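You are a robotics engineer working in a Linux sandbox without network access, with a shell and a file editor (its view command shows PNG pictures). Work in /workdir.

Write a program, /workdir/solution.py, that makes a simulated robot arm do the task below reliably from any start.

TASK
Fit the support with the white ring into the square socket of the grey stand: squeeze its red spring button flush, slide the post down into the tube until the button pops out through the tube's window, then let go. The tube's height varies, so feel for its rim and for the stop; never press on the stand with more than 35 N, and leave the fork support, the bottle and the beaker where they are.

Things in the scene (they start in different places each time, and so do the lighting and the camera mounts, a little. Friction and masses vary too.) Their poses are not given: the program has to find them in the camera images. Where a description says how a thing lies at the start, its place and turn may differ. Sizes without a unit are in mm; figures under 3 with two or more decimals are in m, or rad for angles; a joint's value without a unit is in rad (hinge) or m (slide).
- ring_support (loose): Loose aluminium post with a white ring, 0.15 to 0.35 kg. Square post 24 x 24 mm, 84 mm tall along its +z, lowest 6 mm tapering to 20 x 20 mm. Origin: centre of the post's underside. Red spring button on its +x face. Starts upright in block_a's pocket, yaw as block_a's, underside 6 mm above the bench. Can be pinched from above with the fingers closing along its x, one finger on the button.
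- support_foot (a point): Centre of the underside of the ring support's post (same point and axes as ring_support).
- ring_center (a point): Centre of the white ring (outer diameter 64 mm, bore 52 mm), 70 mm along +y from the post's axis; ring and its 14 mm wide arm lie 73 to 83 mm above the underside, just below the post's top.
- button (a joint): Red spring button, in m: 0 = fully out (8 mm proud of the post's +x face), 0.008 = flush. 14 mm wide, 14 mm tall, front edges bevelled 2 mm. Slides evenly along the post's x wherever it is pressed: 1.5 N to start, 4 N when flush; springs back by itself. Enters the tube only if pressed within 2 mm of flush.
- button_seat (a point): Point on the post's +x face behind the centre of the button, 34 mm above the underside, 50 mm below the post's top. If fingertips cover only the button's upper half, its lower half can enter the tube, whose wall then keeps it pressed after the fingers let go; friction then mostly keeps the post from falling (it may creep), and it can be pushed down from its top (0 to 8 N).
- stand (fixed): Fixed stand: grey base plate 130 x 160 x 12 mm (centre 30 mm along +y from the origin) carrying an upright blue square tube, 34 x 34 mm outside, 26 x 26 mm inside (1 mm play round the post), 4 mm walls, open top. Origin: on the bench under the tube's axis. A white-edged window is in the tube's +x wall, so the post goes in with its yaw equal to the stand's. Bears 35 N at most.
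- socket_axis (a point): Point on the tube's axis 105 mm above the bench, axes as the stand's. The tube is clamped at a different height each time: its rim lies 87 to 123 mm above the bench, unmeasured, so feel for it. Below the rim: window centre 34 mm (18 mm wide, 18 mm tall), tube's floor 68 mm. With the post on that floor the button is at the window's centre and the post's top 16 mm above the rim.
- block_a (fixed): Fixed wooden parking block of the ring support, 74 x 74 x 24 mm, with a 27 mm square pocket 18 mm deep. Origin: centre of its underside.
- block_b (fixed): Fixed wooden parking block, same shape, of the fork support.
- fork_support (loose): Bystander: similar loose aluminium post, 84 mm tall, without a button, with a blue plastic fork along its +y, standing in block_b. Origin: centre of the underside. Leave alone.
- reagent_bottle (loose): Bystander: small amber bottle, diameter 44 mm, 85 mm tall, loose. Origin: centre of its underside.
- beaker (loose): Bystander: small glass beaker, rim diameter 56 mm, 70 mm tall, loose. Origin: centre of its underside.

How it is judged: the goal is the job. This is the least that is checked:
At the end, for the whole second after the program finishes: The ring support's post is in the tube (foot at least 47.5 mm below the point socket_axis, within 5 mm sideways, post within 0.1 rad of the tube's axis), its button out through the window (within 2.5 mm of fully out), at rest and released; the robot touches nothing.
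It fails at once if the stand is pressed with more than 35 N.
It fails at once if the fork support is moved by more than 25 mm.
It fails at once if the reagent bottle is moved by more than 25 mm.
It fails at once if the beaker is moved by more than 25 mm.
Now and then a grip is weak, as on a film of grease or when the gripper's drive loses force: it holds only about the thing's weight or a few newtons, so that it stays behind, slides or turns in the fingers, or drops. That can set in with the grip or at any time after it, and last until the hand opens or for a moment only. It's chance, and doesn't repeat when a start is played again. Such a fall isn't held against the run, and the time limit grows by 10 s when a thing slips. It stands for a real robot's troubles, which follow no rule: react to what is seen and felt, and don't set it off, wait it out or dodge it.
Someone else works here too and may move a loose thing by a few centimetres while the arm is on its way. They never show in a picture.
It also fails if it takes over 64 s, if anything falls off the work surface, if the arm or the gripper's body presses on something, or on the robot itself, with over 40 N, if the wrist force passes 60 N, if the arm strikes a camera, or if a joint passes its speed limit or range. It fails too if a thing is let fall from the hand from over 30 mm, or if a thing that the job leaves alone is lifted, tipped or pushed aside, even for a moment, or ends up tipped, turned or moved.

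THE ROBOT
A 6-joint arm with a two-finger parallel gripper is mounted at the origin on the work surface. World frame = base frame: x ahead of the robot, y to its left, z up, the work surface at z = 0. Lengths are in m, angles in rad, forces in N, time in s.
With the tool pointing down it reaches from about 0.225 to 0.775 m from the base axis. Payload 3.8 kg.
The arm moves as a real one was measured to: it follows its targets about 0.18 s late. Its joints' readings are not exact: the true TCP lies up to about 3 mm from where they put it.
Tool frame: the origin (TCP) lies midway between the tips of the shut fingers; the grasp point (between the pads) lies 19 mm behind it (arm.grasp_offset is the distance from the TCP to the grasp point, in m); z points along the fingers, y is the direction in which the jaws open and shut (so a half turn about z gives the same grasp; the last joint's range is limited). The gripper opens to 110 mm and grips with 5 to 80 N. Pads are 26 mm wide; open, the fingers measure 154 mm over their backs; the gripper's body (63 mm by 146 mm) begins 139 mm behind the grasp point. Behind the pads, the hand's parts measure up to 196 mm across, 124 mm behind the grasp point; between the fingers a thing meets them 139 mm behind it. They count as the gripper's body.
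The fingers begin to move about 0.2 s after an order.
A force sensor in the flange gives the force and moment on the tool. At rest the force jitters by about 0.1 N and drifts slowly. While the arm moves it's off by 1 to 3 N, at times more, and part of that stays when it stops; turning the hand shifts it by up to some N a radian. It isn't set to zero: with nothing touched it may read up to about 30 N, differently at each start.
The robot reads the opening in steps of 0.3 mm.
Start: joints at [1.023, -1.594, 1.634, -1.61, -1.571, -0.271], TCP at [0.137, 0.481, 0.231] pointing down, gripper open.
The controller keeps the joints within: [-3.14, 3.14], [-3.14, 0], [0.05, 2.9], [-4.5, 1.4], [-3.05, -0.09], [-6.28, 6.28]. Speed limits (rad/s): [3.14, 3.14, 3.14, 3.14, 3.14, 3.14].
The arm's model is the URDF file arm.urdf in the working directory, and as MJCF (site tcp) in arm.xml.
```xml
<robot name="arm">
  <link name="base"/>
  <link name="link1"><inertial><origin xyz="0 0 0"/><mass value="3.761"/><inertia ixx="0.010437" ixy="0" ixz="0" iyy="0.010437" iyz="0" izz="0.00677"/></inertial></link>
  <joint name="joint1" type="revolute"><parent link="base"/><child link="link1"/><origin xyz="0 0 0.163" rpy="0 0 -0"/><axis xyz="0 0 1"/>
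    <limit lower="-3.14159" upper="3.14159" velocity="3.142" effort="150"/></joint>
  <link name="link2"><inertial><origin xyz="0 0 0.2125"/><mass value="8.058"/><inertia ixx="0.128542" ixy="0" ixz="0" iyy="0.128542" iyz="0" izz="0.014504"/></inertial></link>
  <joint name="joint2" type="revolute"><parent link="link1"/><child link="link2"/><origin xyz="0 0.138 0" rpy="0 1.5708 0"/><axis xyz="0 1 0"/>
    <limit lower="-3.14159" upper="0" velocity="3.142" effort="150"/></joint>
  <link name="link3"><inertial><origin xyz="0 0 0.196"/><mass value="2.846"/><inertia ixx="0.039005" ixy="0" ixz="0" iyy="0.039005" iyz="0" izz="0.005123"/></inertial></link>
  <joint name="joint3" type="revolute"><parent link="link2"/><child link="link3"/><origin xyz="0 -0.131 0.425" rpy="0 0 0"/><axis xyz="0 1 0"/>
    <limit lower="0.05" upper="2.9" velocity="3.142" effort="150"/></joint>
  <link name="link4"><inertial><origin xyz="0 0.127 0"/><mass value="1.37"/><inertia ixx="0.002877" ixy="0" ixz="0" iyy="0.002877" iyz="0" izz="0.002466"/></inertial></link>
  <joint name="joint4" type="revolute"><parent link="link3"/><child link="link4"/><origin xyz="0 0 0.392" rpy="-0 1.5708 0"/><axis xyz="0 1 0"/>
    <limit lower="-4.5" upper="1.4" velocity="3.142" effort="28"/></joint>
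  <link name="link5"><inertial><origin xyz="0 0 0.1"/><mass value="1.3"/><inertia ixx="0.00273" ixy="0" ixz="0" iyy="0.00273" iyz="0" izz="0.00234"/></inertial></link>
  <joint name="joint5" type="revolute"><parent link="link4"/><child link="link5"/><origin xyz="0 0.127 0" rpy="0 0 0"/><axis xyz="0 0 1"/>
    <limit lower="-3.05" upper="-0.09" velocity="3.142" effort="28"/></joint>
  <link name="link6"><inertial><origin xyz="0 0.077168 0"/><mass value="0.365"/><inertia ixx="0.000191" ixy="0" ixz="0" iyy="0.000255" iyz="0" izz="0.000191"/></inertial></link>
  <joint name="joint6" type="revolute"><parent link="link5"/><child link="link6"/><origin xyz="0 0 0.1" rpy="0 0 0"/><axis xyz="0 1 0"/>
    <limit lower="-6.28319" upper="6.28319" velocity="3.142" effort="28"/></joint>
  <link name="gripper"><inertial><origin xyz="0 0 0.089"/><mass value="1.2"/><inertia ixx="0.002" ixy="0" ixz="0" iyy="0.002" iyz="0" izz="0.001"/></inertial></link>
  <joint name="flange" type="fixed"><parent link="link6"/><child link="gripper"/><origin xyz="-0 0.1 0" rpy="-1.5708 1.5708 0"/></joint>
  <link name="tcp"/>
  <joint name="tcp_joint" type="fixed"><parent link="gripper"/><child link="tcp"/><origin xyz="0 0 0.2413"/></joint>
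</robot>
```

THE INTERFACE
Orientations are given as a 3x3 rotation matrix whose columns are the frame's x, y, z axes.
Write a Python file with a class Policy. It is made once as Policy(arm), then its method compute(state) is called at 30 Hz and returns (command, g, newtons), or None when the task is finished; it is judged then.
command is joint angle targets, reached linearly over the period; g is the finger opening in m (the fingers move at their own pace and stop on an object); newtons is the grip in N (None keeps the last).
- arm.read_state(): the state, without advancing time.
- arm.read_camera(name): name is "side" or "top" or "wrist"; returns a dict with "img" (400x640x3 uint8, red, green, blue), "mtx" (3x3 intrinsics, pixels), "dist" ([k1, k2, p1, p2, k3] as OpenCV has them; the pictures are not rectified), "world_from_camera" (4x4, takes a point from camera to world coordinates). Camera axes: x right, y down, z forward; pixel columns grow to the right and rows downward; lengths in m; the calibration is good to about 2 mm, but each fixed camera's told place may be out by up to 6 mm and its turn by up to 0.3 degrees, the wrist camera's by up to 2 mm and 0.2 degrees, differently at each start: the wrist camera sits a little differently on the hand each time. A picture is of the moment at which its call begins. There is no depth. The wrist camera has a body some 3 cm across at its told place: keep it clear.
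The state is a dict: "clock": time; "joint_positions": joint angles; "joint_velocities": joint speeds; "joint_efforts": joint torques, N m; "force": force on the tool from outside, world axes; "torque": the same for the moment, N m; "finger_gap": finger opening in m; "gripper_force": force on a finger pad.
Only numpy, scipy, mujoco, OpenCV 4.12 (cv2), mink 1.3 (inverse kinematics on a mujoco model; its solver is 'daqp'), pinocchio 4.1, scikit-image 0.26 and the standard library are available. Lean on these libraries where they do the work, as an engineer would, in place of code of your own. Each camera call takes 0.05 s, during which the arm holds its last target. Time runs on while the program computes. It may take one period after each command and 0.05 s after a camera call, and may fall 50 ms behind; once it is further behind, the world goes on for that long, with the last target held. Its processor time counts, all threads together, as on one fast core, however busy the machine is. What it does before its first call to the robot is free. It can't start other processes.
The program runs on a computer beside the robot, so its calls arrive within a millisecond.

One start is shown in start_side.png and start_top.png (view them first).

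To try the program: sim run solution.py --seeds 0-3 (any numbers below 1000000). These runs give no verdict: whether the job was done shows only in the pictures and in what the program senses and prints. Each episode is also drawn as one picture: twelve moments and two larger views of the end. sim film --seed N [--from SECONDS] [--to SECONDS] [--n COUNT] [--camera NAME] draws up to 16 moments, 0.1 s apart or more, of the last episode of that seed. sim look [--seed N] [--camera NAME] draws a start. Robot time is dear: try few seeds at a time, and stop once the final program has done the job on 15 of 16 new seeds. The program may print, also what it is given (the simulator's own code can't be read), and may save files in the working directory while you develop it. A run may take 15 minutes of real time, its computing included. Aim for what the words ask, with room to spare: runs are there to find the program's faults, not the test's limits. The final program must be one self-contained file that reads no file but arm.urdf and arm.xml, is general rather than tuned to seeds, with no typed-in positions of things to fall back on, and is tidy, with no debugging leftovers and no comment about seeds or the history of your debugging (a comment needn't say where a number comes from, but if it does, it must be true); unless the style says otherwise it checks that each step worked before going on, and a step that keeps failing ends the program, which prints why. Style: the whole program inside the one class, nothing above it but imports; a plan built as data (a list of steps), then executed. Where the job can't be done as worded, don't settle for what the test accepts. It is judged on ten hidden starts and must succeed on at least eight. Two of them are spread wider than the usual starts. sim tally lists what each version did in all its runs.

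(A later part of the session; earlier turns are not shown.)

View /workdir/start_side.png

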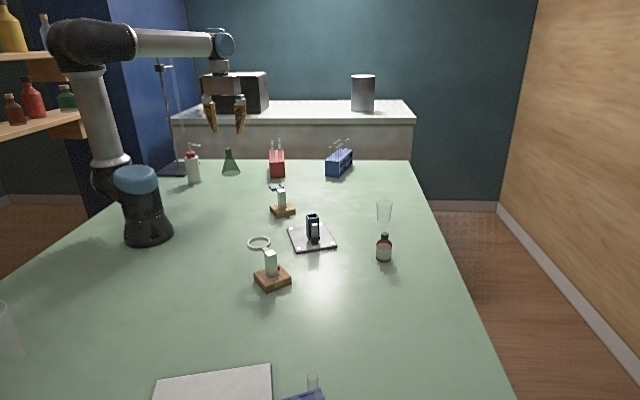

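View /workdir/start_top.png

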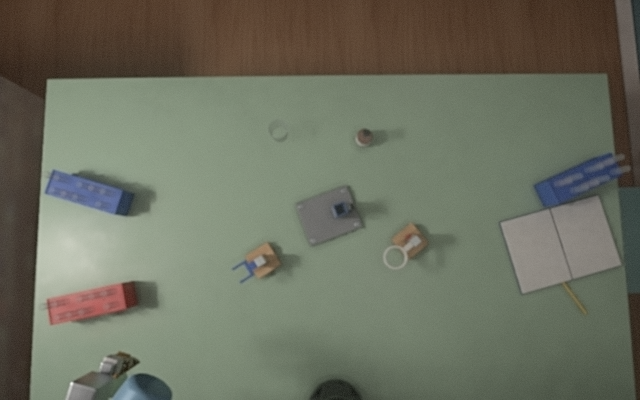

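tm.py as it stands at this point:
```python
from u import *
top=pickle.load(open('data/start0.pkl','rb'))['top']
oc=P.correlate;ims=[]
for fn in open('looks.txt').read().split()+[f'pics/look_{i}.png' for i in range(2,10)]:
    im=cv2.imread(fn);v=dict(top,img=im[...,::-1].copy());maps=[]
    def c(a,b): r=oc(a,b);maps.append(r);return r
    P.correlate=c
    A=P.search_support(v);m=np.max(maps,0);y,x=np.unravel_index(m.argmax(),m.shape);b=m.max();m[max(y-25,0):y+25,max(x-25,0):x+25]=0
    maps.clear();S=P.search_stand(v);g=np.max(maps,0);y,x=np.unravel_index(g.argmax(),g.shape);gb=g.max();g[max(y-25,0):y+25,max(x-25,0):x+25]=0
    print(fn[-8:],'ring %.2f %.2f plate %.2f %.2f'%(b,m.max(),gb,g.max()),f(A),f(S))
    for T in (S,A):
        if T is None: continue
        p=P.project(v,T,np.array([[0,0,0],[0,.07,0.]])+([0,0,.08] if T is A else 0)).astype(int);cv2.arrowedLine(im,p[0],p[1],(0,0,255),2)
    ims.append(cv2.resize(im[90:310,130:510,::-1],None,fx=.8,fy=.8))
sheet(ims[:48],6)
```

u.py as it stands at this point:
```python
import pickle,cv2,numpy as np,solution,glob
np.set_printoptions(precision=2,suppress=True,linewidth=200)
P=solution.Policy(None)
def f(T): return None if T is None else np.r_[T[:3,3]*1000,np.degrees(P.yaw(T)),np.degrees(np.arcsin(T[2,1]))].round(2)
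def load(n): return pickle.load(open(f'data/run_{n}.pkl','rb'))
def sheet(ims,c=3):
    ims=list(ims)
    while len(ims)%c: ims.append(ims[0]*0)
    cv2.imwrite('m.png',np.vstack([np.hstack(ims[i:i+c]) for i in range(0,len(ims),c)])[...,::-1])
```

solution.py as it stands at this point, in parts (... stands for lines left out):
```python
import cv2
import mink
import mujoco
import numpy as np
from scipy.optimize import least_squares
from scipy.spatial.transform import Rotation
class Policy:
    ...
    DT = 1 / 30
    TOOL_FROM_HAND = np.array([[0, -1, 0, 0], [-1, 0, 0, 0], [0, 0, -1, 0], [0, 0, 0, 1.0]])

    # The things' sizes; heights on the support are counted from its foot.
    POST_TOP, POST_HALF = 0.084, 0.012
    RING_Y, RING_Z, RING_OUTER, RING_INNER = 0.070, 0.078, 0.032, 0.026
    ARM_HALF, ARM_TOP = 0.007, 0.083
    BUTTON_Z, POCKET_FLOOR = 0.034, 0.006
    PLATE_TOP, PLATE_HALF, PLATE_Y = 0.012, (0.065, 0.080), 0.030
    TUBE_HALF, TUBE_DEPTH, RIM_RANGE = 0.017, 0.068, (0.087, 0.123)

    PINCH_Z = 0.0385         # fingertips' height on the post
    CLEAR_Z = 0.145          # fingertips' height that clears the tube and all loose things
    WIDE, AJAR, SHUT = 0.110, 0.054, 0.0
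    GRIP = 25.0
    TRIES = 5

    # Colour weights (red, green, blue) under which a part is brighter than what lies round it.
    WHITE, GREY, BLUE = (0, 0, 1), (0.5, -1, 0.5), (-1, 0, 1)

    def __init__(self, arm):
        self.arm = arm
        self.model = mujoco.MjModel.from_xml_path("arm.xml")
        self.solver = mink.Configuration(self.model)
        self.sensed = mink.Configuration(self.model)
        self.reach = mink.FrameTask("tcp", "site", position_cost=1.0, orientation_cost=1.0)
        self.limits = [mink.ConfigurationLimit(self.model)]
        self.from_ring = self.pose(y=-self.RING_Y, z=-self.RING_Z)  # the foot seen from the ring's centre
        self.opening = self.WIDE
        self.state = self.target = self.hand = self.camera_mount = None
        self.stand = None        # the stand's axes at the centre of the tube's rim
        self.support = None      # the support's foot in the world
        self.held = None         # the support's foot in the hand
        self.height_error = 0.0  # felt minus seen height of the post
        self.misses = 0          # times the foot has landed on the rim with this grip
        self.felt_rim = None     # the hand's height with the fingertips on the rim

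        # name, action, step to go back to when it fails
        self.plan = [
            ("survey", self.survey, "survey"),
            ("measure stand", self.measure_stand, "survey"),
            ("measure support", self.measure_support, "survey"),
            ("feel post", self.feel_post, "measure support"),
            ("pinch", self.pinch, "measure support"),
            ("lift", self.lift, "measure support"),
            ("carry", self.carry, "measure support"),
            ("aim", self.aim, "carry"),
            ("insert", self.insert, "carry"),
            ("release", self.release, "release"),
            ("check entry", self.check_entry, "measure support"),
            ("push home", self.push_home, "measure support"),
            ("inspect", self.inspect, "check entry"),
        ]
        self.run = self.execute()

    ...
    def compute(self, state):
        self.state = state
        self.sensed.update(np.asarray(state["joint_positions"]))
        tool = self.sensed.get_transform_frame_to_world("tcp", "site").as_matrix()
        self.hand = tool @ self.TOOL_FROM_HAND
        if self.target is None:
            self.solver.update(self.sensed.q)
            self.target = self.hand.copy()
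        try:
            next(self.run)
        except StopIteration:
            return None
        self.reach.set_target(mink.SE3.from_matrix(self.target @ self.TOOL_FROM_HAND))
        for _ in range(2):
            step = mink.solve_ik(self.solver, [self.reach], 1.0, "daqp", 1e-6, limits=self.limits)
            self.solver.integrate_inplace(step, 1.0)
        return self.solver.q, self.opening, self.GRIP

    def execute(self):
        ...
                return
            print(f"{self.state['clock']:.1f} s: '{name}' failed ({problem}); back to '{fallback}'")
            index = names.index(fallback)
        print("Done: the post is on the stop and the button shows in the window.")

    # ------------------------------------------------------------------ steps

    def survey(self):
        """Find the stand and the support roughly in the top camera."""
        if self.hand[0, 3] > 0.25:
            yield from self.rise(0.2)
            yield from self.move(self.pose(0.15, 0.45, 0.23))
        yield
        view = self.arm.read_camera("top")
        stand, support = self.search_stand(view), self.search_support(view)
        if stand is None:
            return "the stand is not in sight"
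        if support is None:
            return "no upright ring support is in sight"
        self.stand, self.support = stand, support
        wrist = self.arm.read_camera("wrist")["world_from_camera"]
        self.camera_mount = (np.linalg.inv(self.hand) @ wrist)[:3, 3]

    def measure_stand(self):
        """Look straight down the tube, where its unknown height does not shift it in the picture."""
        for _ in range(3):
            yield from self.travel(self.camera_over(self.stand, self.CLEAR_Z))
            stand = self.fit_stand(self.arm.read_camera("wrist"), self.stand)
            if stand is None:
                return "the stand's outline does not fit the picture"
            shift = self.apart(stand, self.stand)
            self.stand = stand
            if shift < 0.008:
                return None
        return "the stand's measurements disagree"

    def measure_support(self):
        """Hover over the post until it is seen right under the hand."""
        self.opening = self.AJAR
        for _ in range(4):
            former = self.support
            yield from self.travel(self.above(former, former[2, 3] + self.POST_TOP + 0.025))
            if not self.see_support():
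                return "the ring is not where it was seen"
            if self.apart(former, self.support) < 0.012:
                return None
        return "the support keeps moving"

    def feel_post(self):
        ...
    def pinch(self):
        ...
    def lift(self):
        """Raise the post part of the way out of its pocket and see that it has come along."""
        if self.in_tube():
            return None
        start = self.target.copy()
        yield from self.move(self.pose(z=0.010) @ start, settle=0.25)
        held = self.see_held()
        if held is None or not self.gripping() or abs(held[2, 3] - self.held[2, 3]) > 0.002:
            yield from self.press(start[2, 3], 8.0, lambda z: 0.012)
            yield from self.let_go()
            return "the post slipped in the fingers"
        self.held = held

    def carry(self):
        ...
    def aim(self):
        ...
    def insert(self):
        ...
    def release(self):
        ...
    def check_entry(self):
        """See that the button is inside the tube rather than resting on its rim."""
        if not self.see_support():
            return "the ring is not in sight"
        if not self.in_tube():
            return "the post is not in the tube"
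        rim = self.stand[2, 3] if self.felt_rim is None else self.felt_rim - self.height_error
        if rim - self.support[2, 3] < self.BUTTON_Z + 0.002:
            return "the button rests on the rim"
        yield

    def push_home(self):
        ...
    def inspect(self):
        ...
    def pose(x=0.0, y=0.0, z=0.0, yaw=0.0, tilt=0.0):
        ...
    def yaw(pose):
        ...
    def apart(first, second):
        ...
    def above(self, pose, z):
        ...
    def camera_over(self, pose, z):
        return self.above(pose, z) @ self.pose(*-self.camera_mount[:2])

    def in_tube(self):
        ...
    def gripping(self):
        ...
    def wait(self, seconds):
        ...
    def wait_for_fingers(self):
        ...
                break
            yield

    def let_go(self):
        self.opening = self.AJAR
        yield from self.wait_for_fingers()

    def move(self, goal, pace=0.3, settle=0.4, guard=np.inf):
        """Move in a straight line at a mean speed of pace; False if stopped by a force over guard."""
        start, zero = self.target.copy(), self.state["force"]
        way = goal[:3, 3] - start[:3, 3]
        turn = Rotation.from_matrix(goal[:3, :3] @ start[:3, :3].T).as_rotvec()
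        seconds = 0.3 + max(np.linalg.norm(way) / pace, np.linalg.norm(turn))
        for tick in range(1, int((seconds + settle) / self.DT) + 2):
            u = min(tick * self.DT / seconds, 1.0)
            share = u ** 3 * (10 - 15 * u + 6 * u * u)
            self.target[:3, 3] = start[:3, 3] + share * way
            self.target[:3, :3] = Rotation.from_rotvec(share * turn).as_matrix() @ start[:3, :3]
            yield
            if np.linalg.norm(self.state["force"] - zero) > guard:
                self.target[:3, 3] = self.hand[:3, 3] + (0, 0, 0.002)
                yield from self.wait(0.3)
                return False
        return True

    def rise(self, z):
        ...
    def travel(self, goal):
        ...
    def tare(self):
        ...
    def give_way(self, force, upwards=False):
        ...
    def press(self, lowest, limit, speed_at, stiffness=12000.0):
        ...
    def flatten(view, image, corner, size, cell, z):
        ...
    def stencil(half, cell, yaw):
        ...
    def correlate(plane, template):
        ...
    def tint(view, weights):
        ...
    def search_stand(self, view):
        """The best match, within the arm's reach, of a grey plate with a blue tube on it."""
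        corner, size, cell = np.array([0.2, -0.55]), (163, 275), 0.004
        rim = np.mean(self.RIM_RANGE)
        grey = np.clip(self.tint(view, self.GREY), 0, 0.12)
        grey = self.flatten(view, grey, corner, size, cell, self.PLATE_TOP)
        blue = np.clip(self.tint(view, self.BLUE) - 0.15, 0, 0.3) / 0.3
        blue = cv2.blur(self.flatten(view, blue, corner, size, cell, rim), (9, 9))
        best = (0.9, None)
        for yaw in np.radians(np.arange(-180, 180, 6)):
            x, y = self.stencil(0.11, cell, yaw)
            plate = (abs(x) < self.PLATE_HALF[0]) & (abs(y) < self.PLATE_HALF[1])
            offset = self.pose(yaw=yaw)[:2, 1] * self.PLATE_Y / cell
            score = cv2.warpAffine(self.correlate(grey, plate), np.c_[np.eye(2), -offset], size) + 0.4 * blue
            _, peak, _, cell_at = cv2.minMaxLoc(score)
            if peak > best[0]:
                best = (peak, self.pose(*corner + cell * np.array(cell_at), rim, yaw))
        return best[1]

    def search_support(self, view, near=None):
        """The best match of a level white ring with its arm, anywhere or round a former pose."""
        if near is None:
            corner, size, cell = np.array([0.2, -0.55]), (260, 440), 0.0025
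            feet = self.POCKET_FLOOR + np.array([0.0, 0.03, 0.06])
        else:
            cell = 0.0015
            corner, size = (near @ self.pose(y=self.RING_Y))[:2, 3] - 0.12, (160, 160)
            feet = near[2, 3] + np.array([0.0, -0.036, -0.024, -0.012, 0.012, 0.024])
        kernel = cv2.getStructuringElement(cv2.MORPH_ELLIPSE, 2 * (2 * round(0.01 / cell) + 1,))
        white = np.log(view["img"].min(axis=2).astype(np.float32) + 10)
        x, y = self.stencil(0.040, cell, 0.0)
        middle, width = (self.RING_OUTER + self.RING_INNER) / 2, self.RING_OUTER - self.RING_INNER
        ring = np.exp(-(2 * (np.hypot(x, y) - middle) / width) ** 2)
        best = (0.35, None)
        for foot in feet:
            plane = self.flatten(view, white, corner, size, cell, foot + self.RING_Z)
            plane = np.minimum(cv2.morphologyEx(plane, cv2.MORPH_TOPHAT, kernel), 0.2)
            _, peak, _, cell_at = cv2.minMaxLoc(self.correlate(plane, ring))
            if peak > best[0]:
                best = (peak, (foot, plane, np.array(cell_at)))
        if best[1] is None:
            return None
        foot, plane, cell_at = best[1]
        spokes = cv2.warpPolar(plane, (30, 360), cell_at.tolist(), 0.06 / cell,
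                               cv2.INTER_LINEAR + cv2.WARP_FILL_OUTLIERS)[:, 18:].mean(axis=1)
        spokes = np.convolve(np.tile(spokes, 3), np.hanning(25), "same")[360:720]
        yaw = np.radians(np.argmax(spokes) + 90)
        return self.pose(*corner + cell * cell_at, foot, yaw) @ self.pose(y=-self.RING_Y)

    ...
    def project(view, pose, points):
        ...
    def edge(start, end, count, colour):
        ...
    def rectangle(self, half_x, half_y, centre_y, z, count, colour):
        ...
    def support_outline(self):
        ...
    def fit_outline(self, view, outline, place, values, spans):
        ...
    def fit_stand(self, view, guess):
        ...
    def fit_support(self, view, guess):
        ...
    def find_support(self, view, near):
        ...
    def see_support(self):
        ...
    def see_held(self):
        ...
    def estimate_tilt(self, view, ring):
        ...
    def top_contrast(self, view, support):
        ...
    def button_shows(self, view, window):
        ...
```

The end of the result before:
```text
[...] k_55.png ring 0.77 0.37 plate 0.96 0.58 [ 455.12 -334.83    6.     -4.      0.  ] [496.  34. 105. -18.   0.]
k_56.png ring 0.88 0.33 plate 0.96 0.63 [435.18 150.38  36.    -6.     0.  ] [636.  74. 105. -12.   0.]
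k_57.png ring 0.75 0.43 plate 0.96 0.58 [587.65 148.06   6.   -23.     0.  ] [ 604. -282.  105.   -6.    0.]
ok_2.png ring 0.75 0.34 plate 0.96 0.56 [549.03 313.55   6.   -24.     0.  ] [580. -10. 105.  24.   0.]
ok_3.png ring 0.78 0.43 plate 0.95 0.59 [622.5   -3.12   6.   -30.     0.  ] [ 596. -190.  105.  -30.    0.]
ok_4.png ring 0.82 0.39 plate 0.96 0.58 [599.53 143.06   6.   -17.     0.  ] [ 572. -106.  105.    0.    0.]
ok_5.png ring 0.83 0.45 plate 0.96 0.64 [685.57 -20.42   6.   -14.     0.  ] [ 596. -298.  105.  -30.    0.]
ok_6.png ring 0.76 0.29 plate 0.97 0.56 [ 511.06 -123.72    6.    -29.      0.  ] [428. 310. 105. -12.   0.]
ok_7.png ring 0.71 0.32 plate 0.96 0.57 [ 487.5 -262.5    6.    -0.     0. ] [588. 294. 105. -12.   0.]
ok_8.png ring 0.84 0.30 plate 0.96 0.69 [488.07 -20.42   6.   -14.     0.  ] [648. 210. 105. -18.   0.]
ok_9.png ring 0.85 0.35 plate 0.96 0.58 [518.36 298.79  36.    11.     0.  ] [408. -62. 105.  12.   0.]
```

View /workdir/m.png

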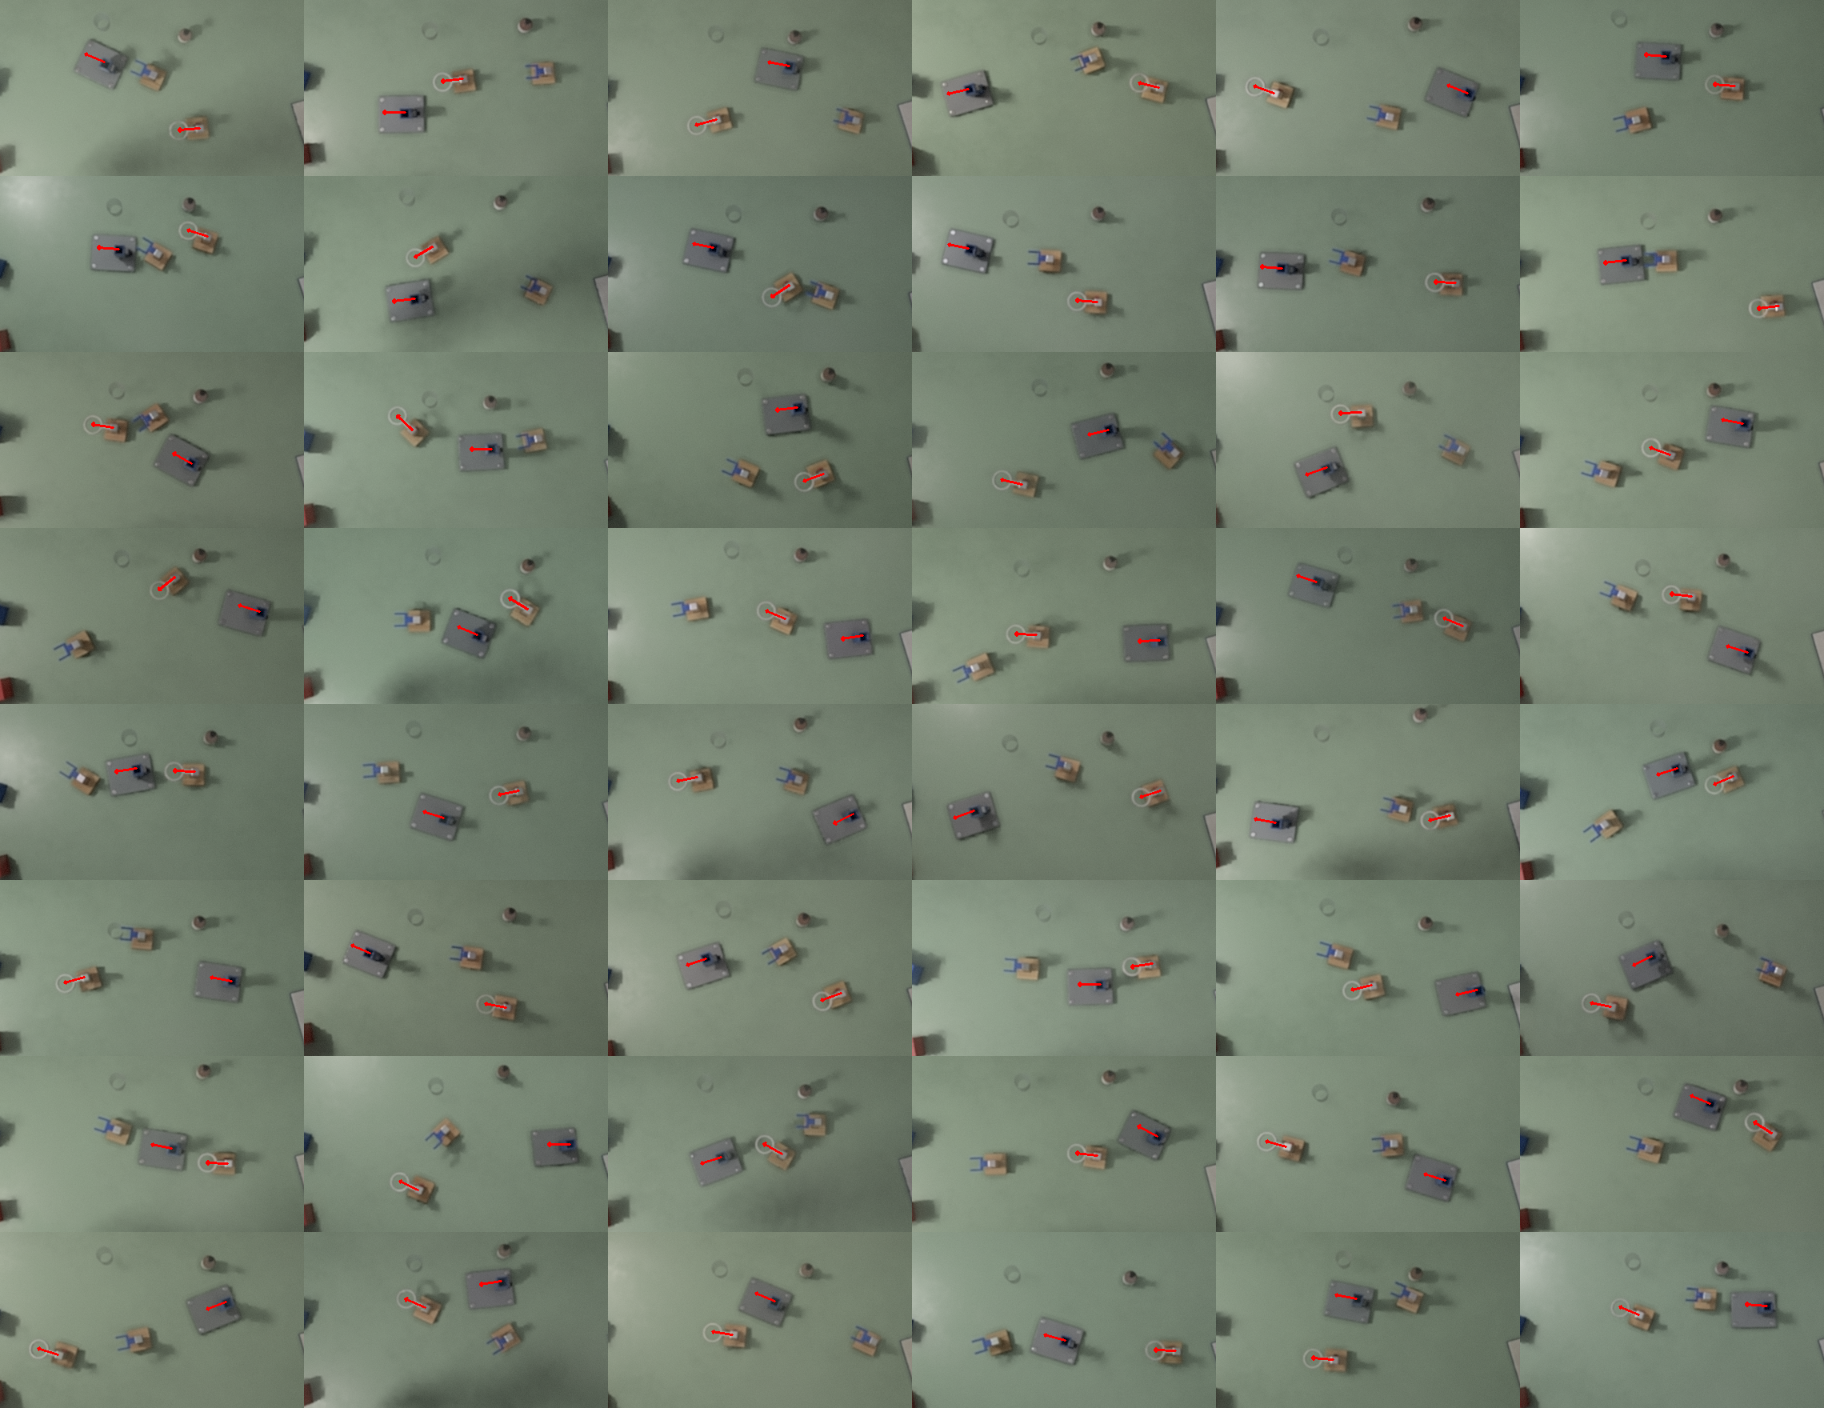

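```bash
cd /workdir; python - <<'E'
s=open('solution.py').read()
def rep(a,b):
    global s
    assert s.count(a)==1,(s.count(a),a); s=s.replace(a,b)
def between(a,b,new):
    global s
    i=s.index(a);j=s.index(b,i); s=s[:i]+new+s[j:]
rep("self.GREY), 0, 0.12)","self.GREY), -0.03, 0.12)")
rep("feet = self.POCKET_FLOOR + np.array([0.0, 0.03, 0.06])","feet = [self.POCKET_FLOOR]")
rep("best = (0.35, None)","best = (0.45, None)")
rep("> 0.002:\n            yield from self.press(start","> 0.0013:\n            yield from self.press(start")
rep("        self.limits = [mink.ConfigurationLimit(self.model)]\n","""        speeds = {self.model.joint(i).name: 2.6 for i in range(self.model.njnt)}
        self.limits = [mink.ConfigurationLimit(self.model), mink.VelocityLimit(self.model, speeds)]
""")
rep("""            step = mink.solve_ik(self.solver, [self.reach], 1.0, "daqp", 1e-6, limits=self.limits)
            self.solver.integrate_inplace(step, 1.0)
""","""            speeds = mink.solve_ik(self.solver, [self.reach], self.DT / 2, "daqp", 1e-6, limits=self.limits)
            self.solver.integrate_inplace(speeds, self.DT / 2)
""")
between("    def survey","    def measure_support",'''    def survey(self):
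        """Find the stand and the support roughly in the top camera, with the arm out of its view."""
        if self.apart(self.target, self.home) > 0.01:
            yield from self.rise(self.home[2, 3])
            yield from self.move(self.home)
        else:
            yield from self.wait(0.1)
        view = self.arm.read_camera("top")
        if not self.stand_measured:
            self.stand = self.search_stand(view)
        if self.stand is None:
            return "the stand is not in sight"
        support = self.search_support(view)
        if support is None:
            return "no upright ring support is in sight"
        if self.apart(support, self.stand) < 0.04:
            support = self.stand @ self.pose(z=-self.BUTTON_BOTTOM)
        self.support = support
        wrist = self.arm.read_camera("wrist")["world_from_camera"]
        self.camera_mount = (np.linalg.inv(self.hand) @ wrist)[:3, 3]

    def measure_stand(self):
        """Look straight down the tube, where its unknown height does not shift it in the picture."""
        for _ in range(3):
            if self.stand_measured:
                break
            yield from self.travel(self.camera_over(self.stand, self.CLEAR_Z))
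            stand = self.fit_stand(self.arm.read_camera("wrist"), self.stand)
            if stand is None:
                return "the stand's outline does not fit the picture"
            self.stand_measured = self.apart(stand, self.stand) < 0.008
            self.stand = stand
        if not self.stand_measured:
            return "the stand's measurements disagree"

''')
rep("BUTTON_Z, POCKET_FLOOR = 0.034, 0.006","BUTTON_Z, BUTTON_BOTTOM, POCKET_FLOOR = 0.034, 0.027, 0.006")
rep("self.hand = self.camera_mount = None","self.hand = self.home = self.camera_mount = None")
rep("self.target = self.hand.copy()","self.target, self.home = self.hand.copy(), self.hand.copy()")
rep("        self.support = None  ","        self.stand_measured = False\n        self.support = None  ")
rep("""        return self.above(pose, z) @ self.pose(*-self.camera_mount[:2])
""","""        \"\"\"The hand's pose at height z that puts the wrist camera over pose, as far as the arm reaches.\"\"\"
        hand = self.above(pose, z) @ self.pose(*-self.camera_mount[:2])
        hand[:2, 3] *= min(1.0, self.REACH / np.linalg.norm(hand[:2, 3]))
        return hand
""")
rep("    GRIP = 25.0\n","    GRIP = 25.0\n    REACH = 0.77\n")
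between("    def move(","            yield\n            if np.linalg.norm(self.state",'''    def move(self, goal, pace=0.3, settle=0.4, guard=np.inf):
        """Move on an arc round the base at a mean speed of about pace; False if a force over guard stops it."""
        start, zero = self.target.copy(), self.state["force"]
        first, last = (np.array([np.hypot(x, y), np.arctan2(y, x), z]) for x, y, z in (start[:3, 3], goal[:3, 3]))
        turn = Rotation.from_matrix(goal[:3, :3] @ start[:3, :3].T).as_rotvec()
        swing = abs(last[1] - first[1]) + np.linalg.norm(turn)
        seconds = 0.3 + max(np.linalg.norm(goal[:3, 3] - start[:3, 3]) / pace, swing / 1.1)
        for tick in range(1, int((seconds + settle) / self.DT) + 2):
            u = min(tick * self.DT / seconds, 1.0)
            share = u ** 3 * (10 - 15 * u + 6 * u * u)
            radius, bearing, z = first + share * (last - first)
            self.target[:3, 3] = radius * np.cos(bearing), radius * np.sin(bearing), z
            self.target[:3, :3] = Rotation.from_rotvec(share * turn).as_matrix() @ start[:3, :3]
''')
rep("""        \"\"\"See that the button is inside the tube rather than resting on its rim.\"\"\"
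""","""        \"\"\"See that the button is inside the tube rather than resting on its rim.\"\"\"
        yield from self.wait(0.1)
""")
rep("""            return "the button rests on the rim"
        yield
""","""            return "the button rests on the rim"
""")
open('solution.py','w').write(s)
E
python tm.py | awk '{print $3,$4,$6,$7}' | sort -k4 -n | tail -4; cat solution.py; python - <<'E'
from u import *
import mink
# reach check of the kinematic model
for z in(.145,.2,.23):
  for r in (.74,.77,.79):
    c=mink.Configuration(P.model);c.update(np.array([0,-1,1.2,-1.7,-1.57,-1.5]));P.reach.set_target(mink.SE3.from_matrix(P.pose(r,0,z)@P.TOOL_FROM_HAND))
    for i in range(200): c.integrate_inplace(mink.solve_ik(c,[P.reach],1/60,'daqp',1e-6,limits=P.limits),1/60)
    print(z,r,c.q,np.linalg.norm(P.reach.compute_error(c)).round(4))
E
```

```text
0.84 0.32 0.95 0.72
0.84 0.35 0.95 0.72
0.78 0.34 0.91 0.73
0.80 0.36 0.96 0.78
import cv2
import mink
import mujoco
import numpy as np
from scipy.optimize import least_squares
from scipy.spatial.transform import Rotation


class Policy:
    """Fits the ring support into the stand's tube.

    The post is pinched with the fingertips on the button's upper half and lowered into the tube
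    until the fingertips land on the rim. The tube's wall then holds the button in, and the shut
    fingers push the post down to the stop.

    Poses are 4x4 matrices. The "hand" frame sits at the TCP with the axes of a squarely held post:
    z up, x along the jaws' travel, y towards the wrist camera. Steps are generators that yield once
    per control period and return None, or the reason why they failed.
    """

    DT = 1 / 30
    TOOL_FROM_HAND = np.array([[0, -1, 0, 0], [-1, 0, 0, 0], [0, 0, -1, 0], [0, 0, 0, 1.0]])

    # The things' sizes; heights on the support are counted from its foot.
    POST_TOP, POST_HALF = 0.084, 0.012
    RING_Y, RING_Z, RING_OUTER, RING_INNER = 0.070, 0.078, 0.032, 0.026
    ARM_HALF, ARM_TOP = 0.007, 0.083
    BUTTON_Z, BUTTON_BOTTOM, POCKET_FLOOR = 0.034, 0.027, 0.006
    PLATE_TOP, PLATE_HALF, PLATE_Y = 0.012, (0.065, 0.080), 0.030
    TUBE_HALF, TUBE_DEPTH, RIM_RANGE = 0.017, 0.068, (0.087, 0.123)

    PINCH_Z = 0.0385         # fingertips' height on the post
    CLEAR_Z = 0.145          # fingertips' height that clears the tube and all loose things
    WIDE, AJAR, SHUT = 0.110, 0.054, 0.0
    GRIP = 25.0
    REACH = 0.77
    TRIES = 5

    # Colour weights (red, green, blue) under which a part is brighter than what lies round it.
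    WHITE, GREY, BLUE = (0, 0, 1), (0.5, -1, 0.5), (-1, 0, 1)

    def __init__(self, arm):
        self.arm = arm
        self.model = mujoco.MjModel.from_xml_path("arm.xml")
        self.solver = mink.Configuration(self.model)
        self.sensed = mink.Configuration(self.model)
        self.reach = mink.FrameTask("tcp", "site", position_cost=1.0, orientation_cost=1.0)
        speeds = {self.model.joint(i).name: 2.6 for i in range(self.model.njnt)}
        self.limits = [mink.ConfigurationLimit(self.model), mink.VelocityLimit(self.model, speeds)]
        self.from_ring = self.pose(y=-self.RING_Y, z=-self.RING_Z)  # the foot seen from the ring's centre
        self.opening = self.WIDE
        self.state = self.target = self.hand = self.home = self.camera_mount = None
        self.stand = None        # the stand's axes at the centre of the tube's rim
        self.stand_measured = False
        self.support = None      # the support's foot in the world
        self.held = None         # the support's foot in the hand
        self.height_error = 0.0  # felt minus seen height of the post
        self.misses = 0          # times the foot has landed on the rim with this grip
        self.felt_rim = None     # the hand's height with the fingertips on the rim

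        # name, action, step to go back to when it fails
        self.plan = [
            ("survey", self.survey, "survey"),
            ("measure stand", self.measure_stand, "survey"),
            ("measure support", self.measure_support, "survey"),
            ("feel post", self.feel_post, "measure support"),
            ("pinch", self.pinch, "measure support"),
            ("lift", self.lift, "measure support"),
            ("carry", self.carry, "measure support"),
            ("aim", self.aim, "carry"),
            ("insert", self.insert, "carry"),
            ("release", self.release, "release"),
            ("check entry", self.check_entry, "measure support"),
            ("push home", self.push_home, "measure support"),
            ("inspect", self.inspect, "check entry"),
        ]
        self.run = self.execute()

    # ------------------------------------------------------------------ execution

    def compute(self, state):
        self.state = state
        self.sensed.update(np.asarray(state["joint_positions"]))
        tool = self.sensed.get_transform_frame_to_world("tcp", "site").as_matrix()
        self.hand = tool @ self.TOOL_FROM_HAND
        if self.target is None:
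            self.solver.update(self.sensed.q)
            self.target, self.home = self.hand.copy(), self.hand.copy()
        try:
            next(self.run)
        except StopIteration:
            return None
        self.reach.set_target(mink.SE3.from_matrix(self.target @ self.TOOL_FROM_HAND))
        for _ in range(2):
            speeds = mink.solve_ik(self.solver, [self.reach], self.DT / 2, "daqp", 1e-6, limits=self.limits)
            self.solver.integrate_inplace(speeds, self.DT / 2)
        return self.solver.q, self.opening, self.GRIP

    def execute(self):
        names = [name for name, _, _ in self.plan]
        failures = dict.fromkeys(names, 0)
        index = 0
        while index < len(self.plan):
            name, action, fallback = self.plan[index]
            problem = yield from action()
            if problem is None:
                index += 1
                continue
            failures[name] += 1
            if failures[name] >= self.TRIES:
                print(f"Giving up, '{name}' keeps failing: {problem}")
                return
            print(f"{self.state['clock']:.1f} s: '{name}' failed ({problem}); back to '{fallback}'")
            index = names.index(fallback)
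        print("Done: the post is on the stop and the button shows in the window.")

    # ------------------------------------------------------------------ steps

    def survey(self):
        """Find the stand and the support roughly in the top camera, with the arm out of its view."""
        if self.apart(self.target, self.home) > 0.01:
            yield from self.rise(self.home[2, 3])
            yield from self.move(self.home)
        else:
            yield from self.wait(0.1)
        view = self.arm.read_camera("top")
        if not self.stand_measured:
            self.stand = self.search_stand(view)
        if self.stand is None:
            return "the stand is not in sight"
        support = self.search_support(view)
        if support is None:
            return "no upright ring support is in sight"
        if self.apart(support, self.stand) < 0.04:
            support = self.stand @ self.pose(z=-self.BUTTON_BOTTOM)
        self.support = support
        wrist = self.arm.read_camera("wrist")["world_from_camera"]
        self.camera_mount = (np.linalg.inv(self.hand) @ wrist)[:3, 3]

    def measure_stand(self):
        """Look straight down the tube, where its unknown height does not shift it in the picture."""
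        for _ in range(3):
            if self.stand_measured:
                break
            yield from self.travel(self.camera_over(self.stand, self.CLEAR_Z))
            stand = self.fit_stand(self.arm.read_camera("wrist"), self.stand)
            if stand is None:
                return "the stand's outline does not fit the picture"
            self.stand_measured = self.apart(stand, self.stand) < 0.008
            self.stand = stand
        if not self.stand_measured:
            return "the stand's measurements disagree"

    def measure_support(self):
        """Hover over the post until it is seen right under the hand."""
        self.opening = self.AJAR
        for _ in range(4):
            former = self.support
            yield from self.travel(self.above(former, former[2, 3] + self.POST_TOP + 0.025))
            if not self.see_support():
                return "the ring is not where it was seen"
            if self.apart(former, self.support) < 0.012:
                return None
        return "the support keeps moving"

    def feel_post(self):
        """Touch the post's top, as the pinch needs its height better than the camera gives it."""
        seen = self.support[2, 3] + self.POST_TOP
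        self.opening = self.SHUT
        yield from self.move(self.above(self.support, seen + 0.007))
        yield from self.wait_for_fingers()
        touched = yield from self.press(seen - 0.008, 2.5, lambda z: 0.007)
        felt = self.hand[2, 3]
        yield from self.move(self.above(self.support, felt + 0.004), settle=0.0)
        yield from self.let_go()
        if not touched:
            return "no post under the fingers"
        self.height_error = felt - seen

    def pinch(self):
        """Squeeze the post with one fingertip on the button's upper half."""
        tips = self.support[2, 3] + self.height_error + self.PINCH_Z
        goal = self.above(self.support, tips)
        if self.in_tube():  # there the post leans on its button, so go by the tube
            goal = self.above(self.stand, tips) @ self.pose(x=-self.held[0, 3])
        if not (yield from self.move(goal, pace=0.1, guard=10.0)):
            return "the fingers met something on the way down"
        support = self.fit_support(self.arm.read_camera("wrist"), self.support)
        if support is None or self.apart(support, self.support) > 0.004:
            return "the support has moved"
        self.support = support
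        zero = yield from self.tare()
        for opening in np.linspace(0.044, 0.022, round(0.7 / self.DT)):  # slowly, or the button slips under the tip
            self.opening = opening
            yield
        self.opening = self.SHUT
        yield from self.wait(0.3)
        for tick in range(45):
            strain = self.state["force"] - zero
            if tick > 2 and np.linalg.norm(strain[:2]) < 3.0:
                break
            self.give_way(strain)
            yield
        self.held, self.misses = self.pose(*(np.linalg.inv(self.hand) @ support)[:3, 3]), 0
        held = self.see_held()
        if held is None or not self.gripping():
            yield from self.let_go()
            return "the grip is weak or askew"
        self.held = held

    def lift(self):
        """Raise the post part of the way out of its pocket and see that it has come along."""
        if self.in_tube():
            return None
        start = self.target.copy()
        yield from self.move(self.pose(z=0.010) @ start, settle=0.25)
        held = self.see_held()
        if held is None or not self.gripping() or abs(held[2, 3] - self.held[2, 3]) > 0.0013:
            yield from self.press(start[2, 3], 8.0, lambda z: 0.012)
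            yield from self.let_go()
            return "the post slipped in the fingers"
        self.held = held

    def carry(self):
        """Bring the post over the tube, high enough to clear everything even if it slides."""
        if self.in_tube():
            return None
        foot = max(self.stand[2, 3], self.POCKET_FLOOR + self.POST_TOP) + 0.012
        height = foot + self.POST_TOP
        if self.apart(self.target, self.stand) > 0.04:
            yield from self.rise(height)
            yield from self.move(self.above(self.stand, height), pace=0.35, settle=0.2)
        else:
            yield from self.rise(foot - self.held[2, 3])
        if self.state["finger_gap"] < 0.012:
            return "the support has dropped out of the hand"

    def aim(self):
        """Hold the post upright just above the tube, however it now sits in the fingers."""
        if self.in_tube():
            return None
        for height in (0.015, 0.007):
            held = self.see_held()
            if held is None:
                return "the ring cannot be made out in the hand"
            self.held = held
            goal = self.above(self.stand, self.stand[2, 3] + height) @ np.linalg.inv(held)
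            if not (yield from self.move(goal, pace=0.15, settle=0.25, guard=8.0)):
                return "the post met something above the tube"

    def insert(self):
        """Lower the post into the tube until the fingertips, or the button, land on the rim."""
        rim = self.stand[2, 3] + self.height_error
        landed = yield from self.press(rim - 0.008, 6.0, lambda z: 0.010 if z > rim + 0.004 else 0.006,
                                       stiffness=9000.0)
        held = self.see_held()
        if held is not None:
            self.held = held
        self.support = self.above(self.stand, (self.hand @ self.held)[2, 3])
        if not landed:
            return "the tube's rim was not felt"
        if not self.in_tube():
            # The tilt is the least certain part of the grip: try to either side of it in turn.
            self.misses += 1
            turn = self.pose(tilt=-0.06 * self.misses * (-1) ** self.misses)
            self.held = self.held @ np.linalg.inv(self.from_ring) @ turn @ self.from_ring
            return "the post's foot stopped on the rim"
        self.felt_rim = self.hand[2, 3] if self.hand[2, 3] < rim + 0.006 else None

    def release(self):
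        """Loosen the fingers slowly, so that a post too heavy to stick slides down between the pads."""
        top = self.support[2, 3] + self.height_error + self.POST_TOP
        zero = self.state["force"]
        seconds = 0.5 if self.felt_rim is None else 2.2  # a post resting on its button cannot slide far
        for opening in np.linspace(0.0232, 0.027, round(seconds / self.DT)):
            self.opening = opening
            self.give_way(self.state["force"] - zero, upwards=True)
            yield
        yield from self.let_go()
        if self.state["finger_gap"] < self.AJAR - 0.005:
            return "the fingers did not open"
        yield from self.move(self.above(self.target, top + 0.014), pace=0.15)

    def check_entry(self):
        """See that the button is inside the tube rather than resting on its rim."""
        yield from self.wait(0.1)
        if not self.see_support():
            return "the ring is not in sight"
        if not self.in_tube():
            return "the post is not in the tube"
        rim = self.stand[2, 3] if self.felt_rim is None else self.felt_rim - self.height_error
        if rim - self.support[2, 3] < self.BUTTON_Z + 0.002:
            return "the button rests on the rim"

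    def push_home(self):
        """Push on the post's top with the shut fingers until the stop is felt."""
        top = self.support[2, 3] + self.height_error + self.POST_TOP
        rim = self.stand[2, 3] + self.height_error if self.felt_rim is None else self.felt_rim
        seated = rim + self.POST_TOP - self.TUBE_DEPTH
        self.opening = self.SHUT
        yield from self.move(self.above(self.stand, top + 0.008))
        yield from self.wait_for_fingers()
        stopped = yield from self.press(seated - 0.008, 13.0,
                                        lambda z: 0.010 if seated + 0.005 < z < top - 0.003 else 0.006)
        short = self.hand[2, 3] - seated
        self.support[2, 3] = self.hand[2, 3] - self.height_error - self.POST_TOP
        yield from self.move(self.pose(z=0.015) @ self.target, settle=0.0)
        if not stopped:
            return "the stop was not felt"
        if short > 0.005:
            return f"the post stuck {1000 * short:.0f} mm above the stop"

    def inspect(self):
        """Stand clear and look for the button outside the tube's wall."""
< truncated lines 319-393 >
...             self.target[:3, 3] = self.hand[:3, 3] + (0, 0, 0.002)
                yield from self.wait(0.3)
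                return False
        return True

    def rise(self, z):
        if z > self.target[2, 3] + 0.001:
            yield from self.move(self.pose(z=z - self.target[2, 3]) @ self.target, pace=0.15, settle=0.0)

    def travel(self, goal):
        """Go to the goal with the empty hand, above everything on the bench."""
        if self.apart(goal, self.target) > 0.02:
            yield from self.rise(max(self.CLEAR_Z, goal[2, 3]))
            if self.target[2, 3] > goal[2, 3] + 0.005:
                yield from self.move(self.above(goal, self.target[2, 3]), pace=0.35, settle=0.0)
        yield from self.move(goal)

    def tare(self):
        readings = []
        for _ in range(4):
            readings.append(self.state["force"])
            yield
        return np.mean(readings, axis=0)

    def give_way(self, force, upwards=False):
        """Shift the target sideways, and up if asked, along a force that stands out of the drift."""
        push = np.array([force[0], force[1], max(force[2] - 2.0, 0.0) if upwards else 0.0])
        size = np.linalg.norm(push)
        if size > 2.0:
            self.target[:3, 3] += push / size * min(0.0004 * (size - 2.0), 0.005) * self.DT

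    def press(self, lowest, limit, speed_at, stiffness=12000.0):
        """Creep down, giving way sideways, until pushed back by limit (True) or at lowest (False).

        After a contact, whose stiffness is given in N/m, the hand backs off until it barely touches.
        """
        zero = yield from self.tare()
        while self.hand[2, 3] > lowest + 0.0005:
            force = self.state["force"] - zero
            if force[2] > limit or np.linalg.norm(force) > 20.0:
                self.target[2, 3] = self.hand[2, 3] + max(force[2], 0.0) / stiffness
                yield from self.wait(0.3)
                return True
            self.give_way(force)
            ease = np.interp(np.linalg.norm(force), (3.0, 12.0), (1.0, 0.35))
            self.target[2, 3] -= ease * speed_at(self.target[2, 3]) * self.DT
            yield
        return False

    # ------------------------------------------------------------------ vision: search

    @staticmethod
    def flatten(view, image, corner, size, cell, z):
        """Resample an image onto the level plane at height z: columns along x, rows along y."""
        camera = np.linalg.inv(view["world_from_camera"])[:3]
        plane = np.array([[cell, 0, corner[0]], [0, cell, corner[1]], [0, 0, z], [0, 0, 1]])
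        maps = cv2.initUndistortRectifyMap(view["mtx"], np.asarray(view["dist"], float),
                                           np.linalg.inv(camera @ plane), np.eye(3), size, cv2.CV_32FC1)
        return cv2.remap(image, *maps, cv2.INTER_LINEAR, borderMode=cv2.BORDER_REPLICATE)

    @staticmethod
    def stencil(half, cell, yaw):
        """The (x, y) coordinates, in a frame turned by yaw, of a square patch of plane cells."""
        count = round(half / cell)
        u, v = np.meshgrid(*2 * [np.arange(-count, count + 1, dtype=np.float32) * np.float32(cell)])
        cos, sin = np.float32(np.cos(yaw)), np.float32(np.sin(yaw))
        return cos * u + sin * v, cos * v - sin * u

    @staticmethod
    def correlate(plane, template):
        edge = len(template) // 2
        padded = cv2.copyMakeBorder(plane, edge, edge, edge, edge, cv2.BORDER_REPLICATE)
        return cv2.matchTemplate(padded, template.astype(np.float32), cv2.TM_CCOEFF_NORMED)

    @staticmethod
    def tint(view, weights):
        """How far each pixel's hue leans towards the weights, beyond that of the bench."""
        image = cv2.GaussianBlur(view["img"].astype(np.float32), (0, 0), 0.8)
        tint = image @ np.float32(weights) / (image.mean(axis=2) + 10)
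        return tint - np.median(tint[100:300:4, 160:480:4])

    def search_stand(self, view):
        """The best match, within the arm's reach, of a grey plate with a blue tube on it."""
        corner, size, cell = np.array([0.2, -0.55]), (163, 275), 0.004
        rim = np.mean(self.RIM_RANGE)
        grey = np.clip(self.tint(view, self.GREY), -0.03, 0.12)
        grey = self.flatten(view, grey, corner, size, cell, self.PLATE_TOP)
        blue = np.clip(self.tint(view, self.BLUE) - 0.15, 0, 0.3) / 0.3
        blue = cv2.blur(self.flatten(view, blue, corner, size, cell, rim), (9, 9))
        best = (0.9, None)
        for yaw in np.radians(np.arange(-180, 180, 6)):
            x, y = self.stencil(0.11, cell, yaw)
            plate = (abs(x) < self.PLATE_HALF[0]) & (abs(y) < self.PLATE_HALF[1])
            offset = self.pose(yaw=yaw)[:2, 1] * self.PLATE_Y / cell
            score = cv2.warpAffine(self.correlate(grey, plate), np.c_[np.eye(2), -offset], size) + 0.4 * blue
            _, peak, _, cell_at = cv2.minMaxLoc(score)
            if peak > best[0]:
                best = (peak, self.pose(*corner + cell * np.array(cell_at), rim, yaw))
        return best[1]

    def search_support(self, view, near=None):
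        """The best match of a level white ring with its arm, anywhere or round a former pose."""
        if near is None:
            corner, size, cell = np.array([0.2, -0.55]), (260, 440), 0.0025
            feet = [self.POCKET_FLOOR]
        else:
            cell = 0.0015
            corner, size = (near @ self.pose(y=self.RING_Y))[:2, 3] - 0.12, (160, 160)
            feet = near[2, 3] + np.array([0.0, -0.036, -0.024, -0.012, 0.012, 0.024])
        kernel = cv2.getStructuringElement(cv2.MORPH_ELLIPSE, 2 * (2 * round(0.01 / cell) + 1,))
        white = np.log(view["img"].min(axis=2).astype(np.float32) + 10)
        x, y = self.stencil(0.040, cell, 0.0)
        middle, width = (self.RING_OUTER + self.RING_INNER) / 2, self.RING_OUTER - self.RING_INNER
        ring = np.exp(-(2 * (np.hypot(x, y) - middle) / width) ** 2)
        best = (0.45, None)
        for foot in feet:
            plane = self.flatten(view, white, corner, size, cell, foot + self.RING_Z)
            plane = np.minimum(cv2.morphologyEx(plane, cv2.MORPH_TOPHAT, kernel), 0.2)
            _, peak, _, cell_at = cv2.minMaxLoc(self.correlate(plane, ring))
            if peak > best[0]:
                best = (peak, (foot, plane, np.array(cell_at)))
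        if best[1] is None:
            return None
        foot, plane, cell_at = best[1]
        spokes = cv2.warpPolar(plane, (30, 360), cell_at.tolist(), 0.06 / cell,
                               cv2.INTER_LINEAR + cv2.WARP_FILL_OUTLIERS)[:, 18:].mean(axis=1)
        spokes = np.convolve(np.tile(spokes, 3), np.hanning(25), "same")[360:720]
        yaw = np.radians(np.argmax(spokes) + 90)
        return self.pose(*corner + cell * cell_at, foot, yaw) @ self.pose(y=-self.RING_Y)

    # ------------------------------------------------------------------ vision: measurement

    @staticmethod
    def project(view, pose, points):
        camera = np.linalg.inv(view["world_from_camera"]) @ pose
        pixels, _ = cv2.projectPoints(points @ camera[:3, :3].T + camera[:3, 3], np.zeros(3), np.zeros(3),
                                      view["mtx"], np.asarray(view["dist"], float))
        return pixels[:, 0]

    @staticmethod
    def edge(start, end, count, colour):
        """Rows of (point, outward normal, colour) along an edge that has the part on its left."""
        along = np.subtract(end, start)
        normal = np.cross(along, (0, 0, 1)) / np.linalg.norm(along)
        points = np.linspace(start, end, count + 4)[2:-2]
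        return np.hstack([points, np.tile([*normal, *colour], (count, 1))])

    def rectangle(self, half_x, half_y, centre_y, z, count, colour):
        corners = [(sx * half_x, centre_y + sy * half_y, z) for sx, sy in ((-1, -1), (1, -1), (1, 1), (-1, 1))]
        return np.vstack([self.edge(corners[i - 1], corners[i], count, colour) for i in range(4)])

    def support_outline(self):
        angles = np.radians(np.linspace(-68, 248, 64))
        normals = np.c_[np.cos(angles), np.sin(angles), 0 * angles]
        radius = self.RING_OUTER - 0.0005  # the rounded ring's edge is shaded, so it looks smaller
        ring = np.hstack([(0, self.RING_Y, self.RING_Z + 0.002) + radius * normals, normals,
                          np.tile(self.WHITE, (len(angles), 1))])
        near, far, x, z = self.POST_HALF, self.RING_Y - self.RING_OUTER, self.ARM_HALF, self.ARM_TOP
        return np.vstack([ring, self.edge((x, near, z), (x, far, z), 14, self.WHITE),
                          self.edge((-x, far, z), (-x, near, z), 14, self.WHITE)])

    def fit_outline(self, view, outline, place, values, spans):
        """Adjust values until the outline, projected by place(values, points), lies on image edges.

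        Each round looks for the edges within its span, in pixels. Returns the values and the
        share of the outline that lies on an edge.
        """
        image = cv2.GaussianBlur(view["img"].astype(np.float32), (0, 0), 0.7)
        points, normals, colours = np.hsplit(outline, 3)
        for span in spans:
            pixels = place(values, points)
            across = place(values, points + 0.001 * normals) - pixels
            across /= np.linalg.norm(across, axis=1, keepdims=True)
            steps = np.arange(-span - 1, span + 1.1, 0.125)
            rays = (pixels[:, None] + steps[:, None] * across[:, None]).astype(np.float32)
            profiles = np.einsum("nsc,nc->ns", cv2.remap(image, rays, None, cv2.INTER_CUBIC), colours)
            falls = profiles[:, :-16] - profiles[:, 16:]
            found = pixels + steps[8:-8][falls.argmax(axis=1), None] * across
            weights = np.clip(falls.max(axis=1) / 2.5, 0.01, 1.0)
            fit = least_squares(lambda v: weights * np.sum((place(v, points) - found) * across, axis=1),
                                values, loss="soft_l1" if span > 3 else "cauchy", f_scale=0.4,
                                x_scale="jac", max_nfev=8)
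            values = fit.x
        return values, np.mean((abs(fit.fun / weights) < 1.2) & (weights > 0.5))

    def fit_stand(self, view, guess):
        """The stand's pose from the plate's outline, then with the rim's, whose size gives its height."""
        plate = self.rectangle(*self.PLATE_HALF, self.PLATE_Y, self.PLATE_TOP, 16, self.GREY)
        (x, y, yaw), on_plate = self.fit_outline(
            view, plate, lambda v, p: self.project(view, self.pose(v[0], v[1], 0.0, v[2]), p),
            [*guess[:2, 3], self.yaw(guess)], (20, 8, 3))
        half = self.TUBE_HALF + 0.0002  # the blue bleeds a little beyond the wall
        rim = self.rectangle(half, half, 0.0, 0.0, 14, self.BLUE)
        position, on_rim = self.fit_outline(
            view, rim, lambda v, p: self.project(view, self.pose(*v, yaw), p), [x, y, guess[2, 3]], (4, 2))
        if on_plate < 0.5 or on_rim < 0.5:
            return None
        return self.pose(*position[:2], np.clip(position[2], *self.RIM_RANGE), yaw)

    def fit_support(self, view, guess):
        """The pose of an upright support from the outline of its ring and arm."""
        values, on_edge = self.fit_outline(
            view, self.support_outline(), lambda v, p: self.project(view, self.pose(*v), p),
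            [*guess[:3, 3], self.yaw(guess)], (6, 3, 2))
        return self.pose(*values) if on_edge > 0.55 else None

    def find_support(self, view, near):
        guess = self.search_support(view, near)
        return None if guess is None else self.fit_support(view, guess)

    def see_support(self):
        """Update the pose of the standing support from the wrist camera; False if it is not there."""
        support = self.find_support(self.arm.read_camera("wrist"), self.support)
        if support is not None:
            self.support = support
        return support is not None

    def see_held(self):
        """The support's pose in the hand, or None if the ring is not there.

        The pads leave the post free to slide and to tilt about the jaws' axis. The tilt is taken to
        be the same as before unless the ring has moved.
        """
        view = self.arm.read_camera("wrist")
        view = dict(view, world_from_camera=np.linalg.inv(self.hand) @ view["world_from_camera"])
        to_ring = np.linalg.inv(self.from_ring)
        former = (self.held @ to_ring)[:3, 3]
        level = self.find_support(view, self.pose(*former) @ self.from_ring)
        if level is None:
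            return None
        ring = (level @ to_ring)[:3, 3]
        tilt = np.arcsin(self.held[2, 1])
        if np.linalg.norm((ring - former)[1:]) > 0.003:
            tilt = self.estimate_tilt(view, ring)
        held = self.pose(*ring, self.yaw(level), tilt) @ self.from_ring
        return self.pose(*held[:3, 3], tilt=tilt)

    def estimate_tilt(self, view, ring):
        """The tilt about the ring's centre that puts the far edge of the post's top where it is seen."""
        rise = ring[2] + self.height_error + self.PINCH_Z - self.RING_Z
        lowest, highest = np.clip(np.sort([0.0, rise / self.RING_Y]) + (-0.04, 0.04), -0.35, 0.2)
        tilts = np.arange(highest, lowest, -0.004)
        contrast = np.array([self.top_contrast(view, self.pose(*ring, tilt=t) @ self.from_ring) for t in tilts])
        first = np.argmax(contrast >= min(10.0, contrast.max() / 2))  # later edges belong to the background
        return tilts[first + contrast[first:first + 10].argmax()]

    def top_contrast(self, view, support):
        """The step in brightness from the dark far edge of the post's top to what lies beyond it."""
        y, z = -self.POST_HALF - 0.0003, self.POST_TOP - 0.001
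        pixels = self.project(view, support, np.linspace((-0.009, y, z), (0.009, y, z), 12))
        rays = (pixels + np.array([[[0, -0.75]], [[0, 0.75]]])).astype(np.float32)
        inside, outside = cv2.remap(view["img"], rays, None, cv2.INTER_CUBIC).mean(axis=2)
        return np.median(outside - inside)

    def button_shows(self, view, window):
        """Whether there is a patch just outside the window that is redder than its surroundings."""
        x, y = (grid.ravel() for grid in self.stencil(0.020, 0.001, 0.0))
        pixels = self.project(view, window, np.c_[x + 0.002, y, 0 * x])[None].astype(np.float32)
        red = cv2.remap(self.tint(view, (1, -1, 0)), pixels, None, cv2.INTER_LINEAR)[0]
        patch = (abs(x) < 0.006) & (abs(y) < 0.008)
        return np.sum(red[patch] > np.median(red[x > 0.008]) + 0.1) >= 15
0.145 0.74 [-0.18 -0.98  1.06 -1.65 -1.57 -1.75] 0.0
0.145 0.77 [-0.17 -0.89  0.91 -1.59 -1.57 -1.75] 0.0
0.145 0.79 [-0.17 -0.83  0.81 -1.55 -1.57 -1.74] 0.0
0.2 0.74 [-0.18 -0.98  0.92 -1.51 -1.57 -1.75] 0.0
0.2 0.77 [-0.17 -0.88  0.76 -1.44 -1.57 -1.75] 0.0
0.2 0.79 [-0.17 -0.81  0.63 -1.39 -1.57 -1.74] 0.0
0.23 0.74 [-0.18 -0.97  0.82 -1.42 -1.57 -1.75] 0.0
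0.23 0.77 [-0.17 -0.87  0.65 -1.35 -1.57 -1.75] 0.0
0.23 0.79 [-0.17 -0.78  0.5  -1.29 -1.57 -1.74] 0.0
```

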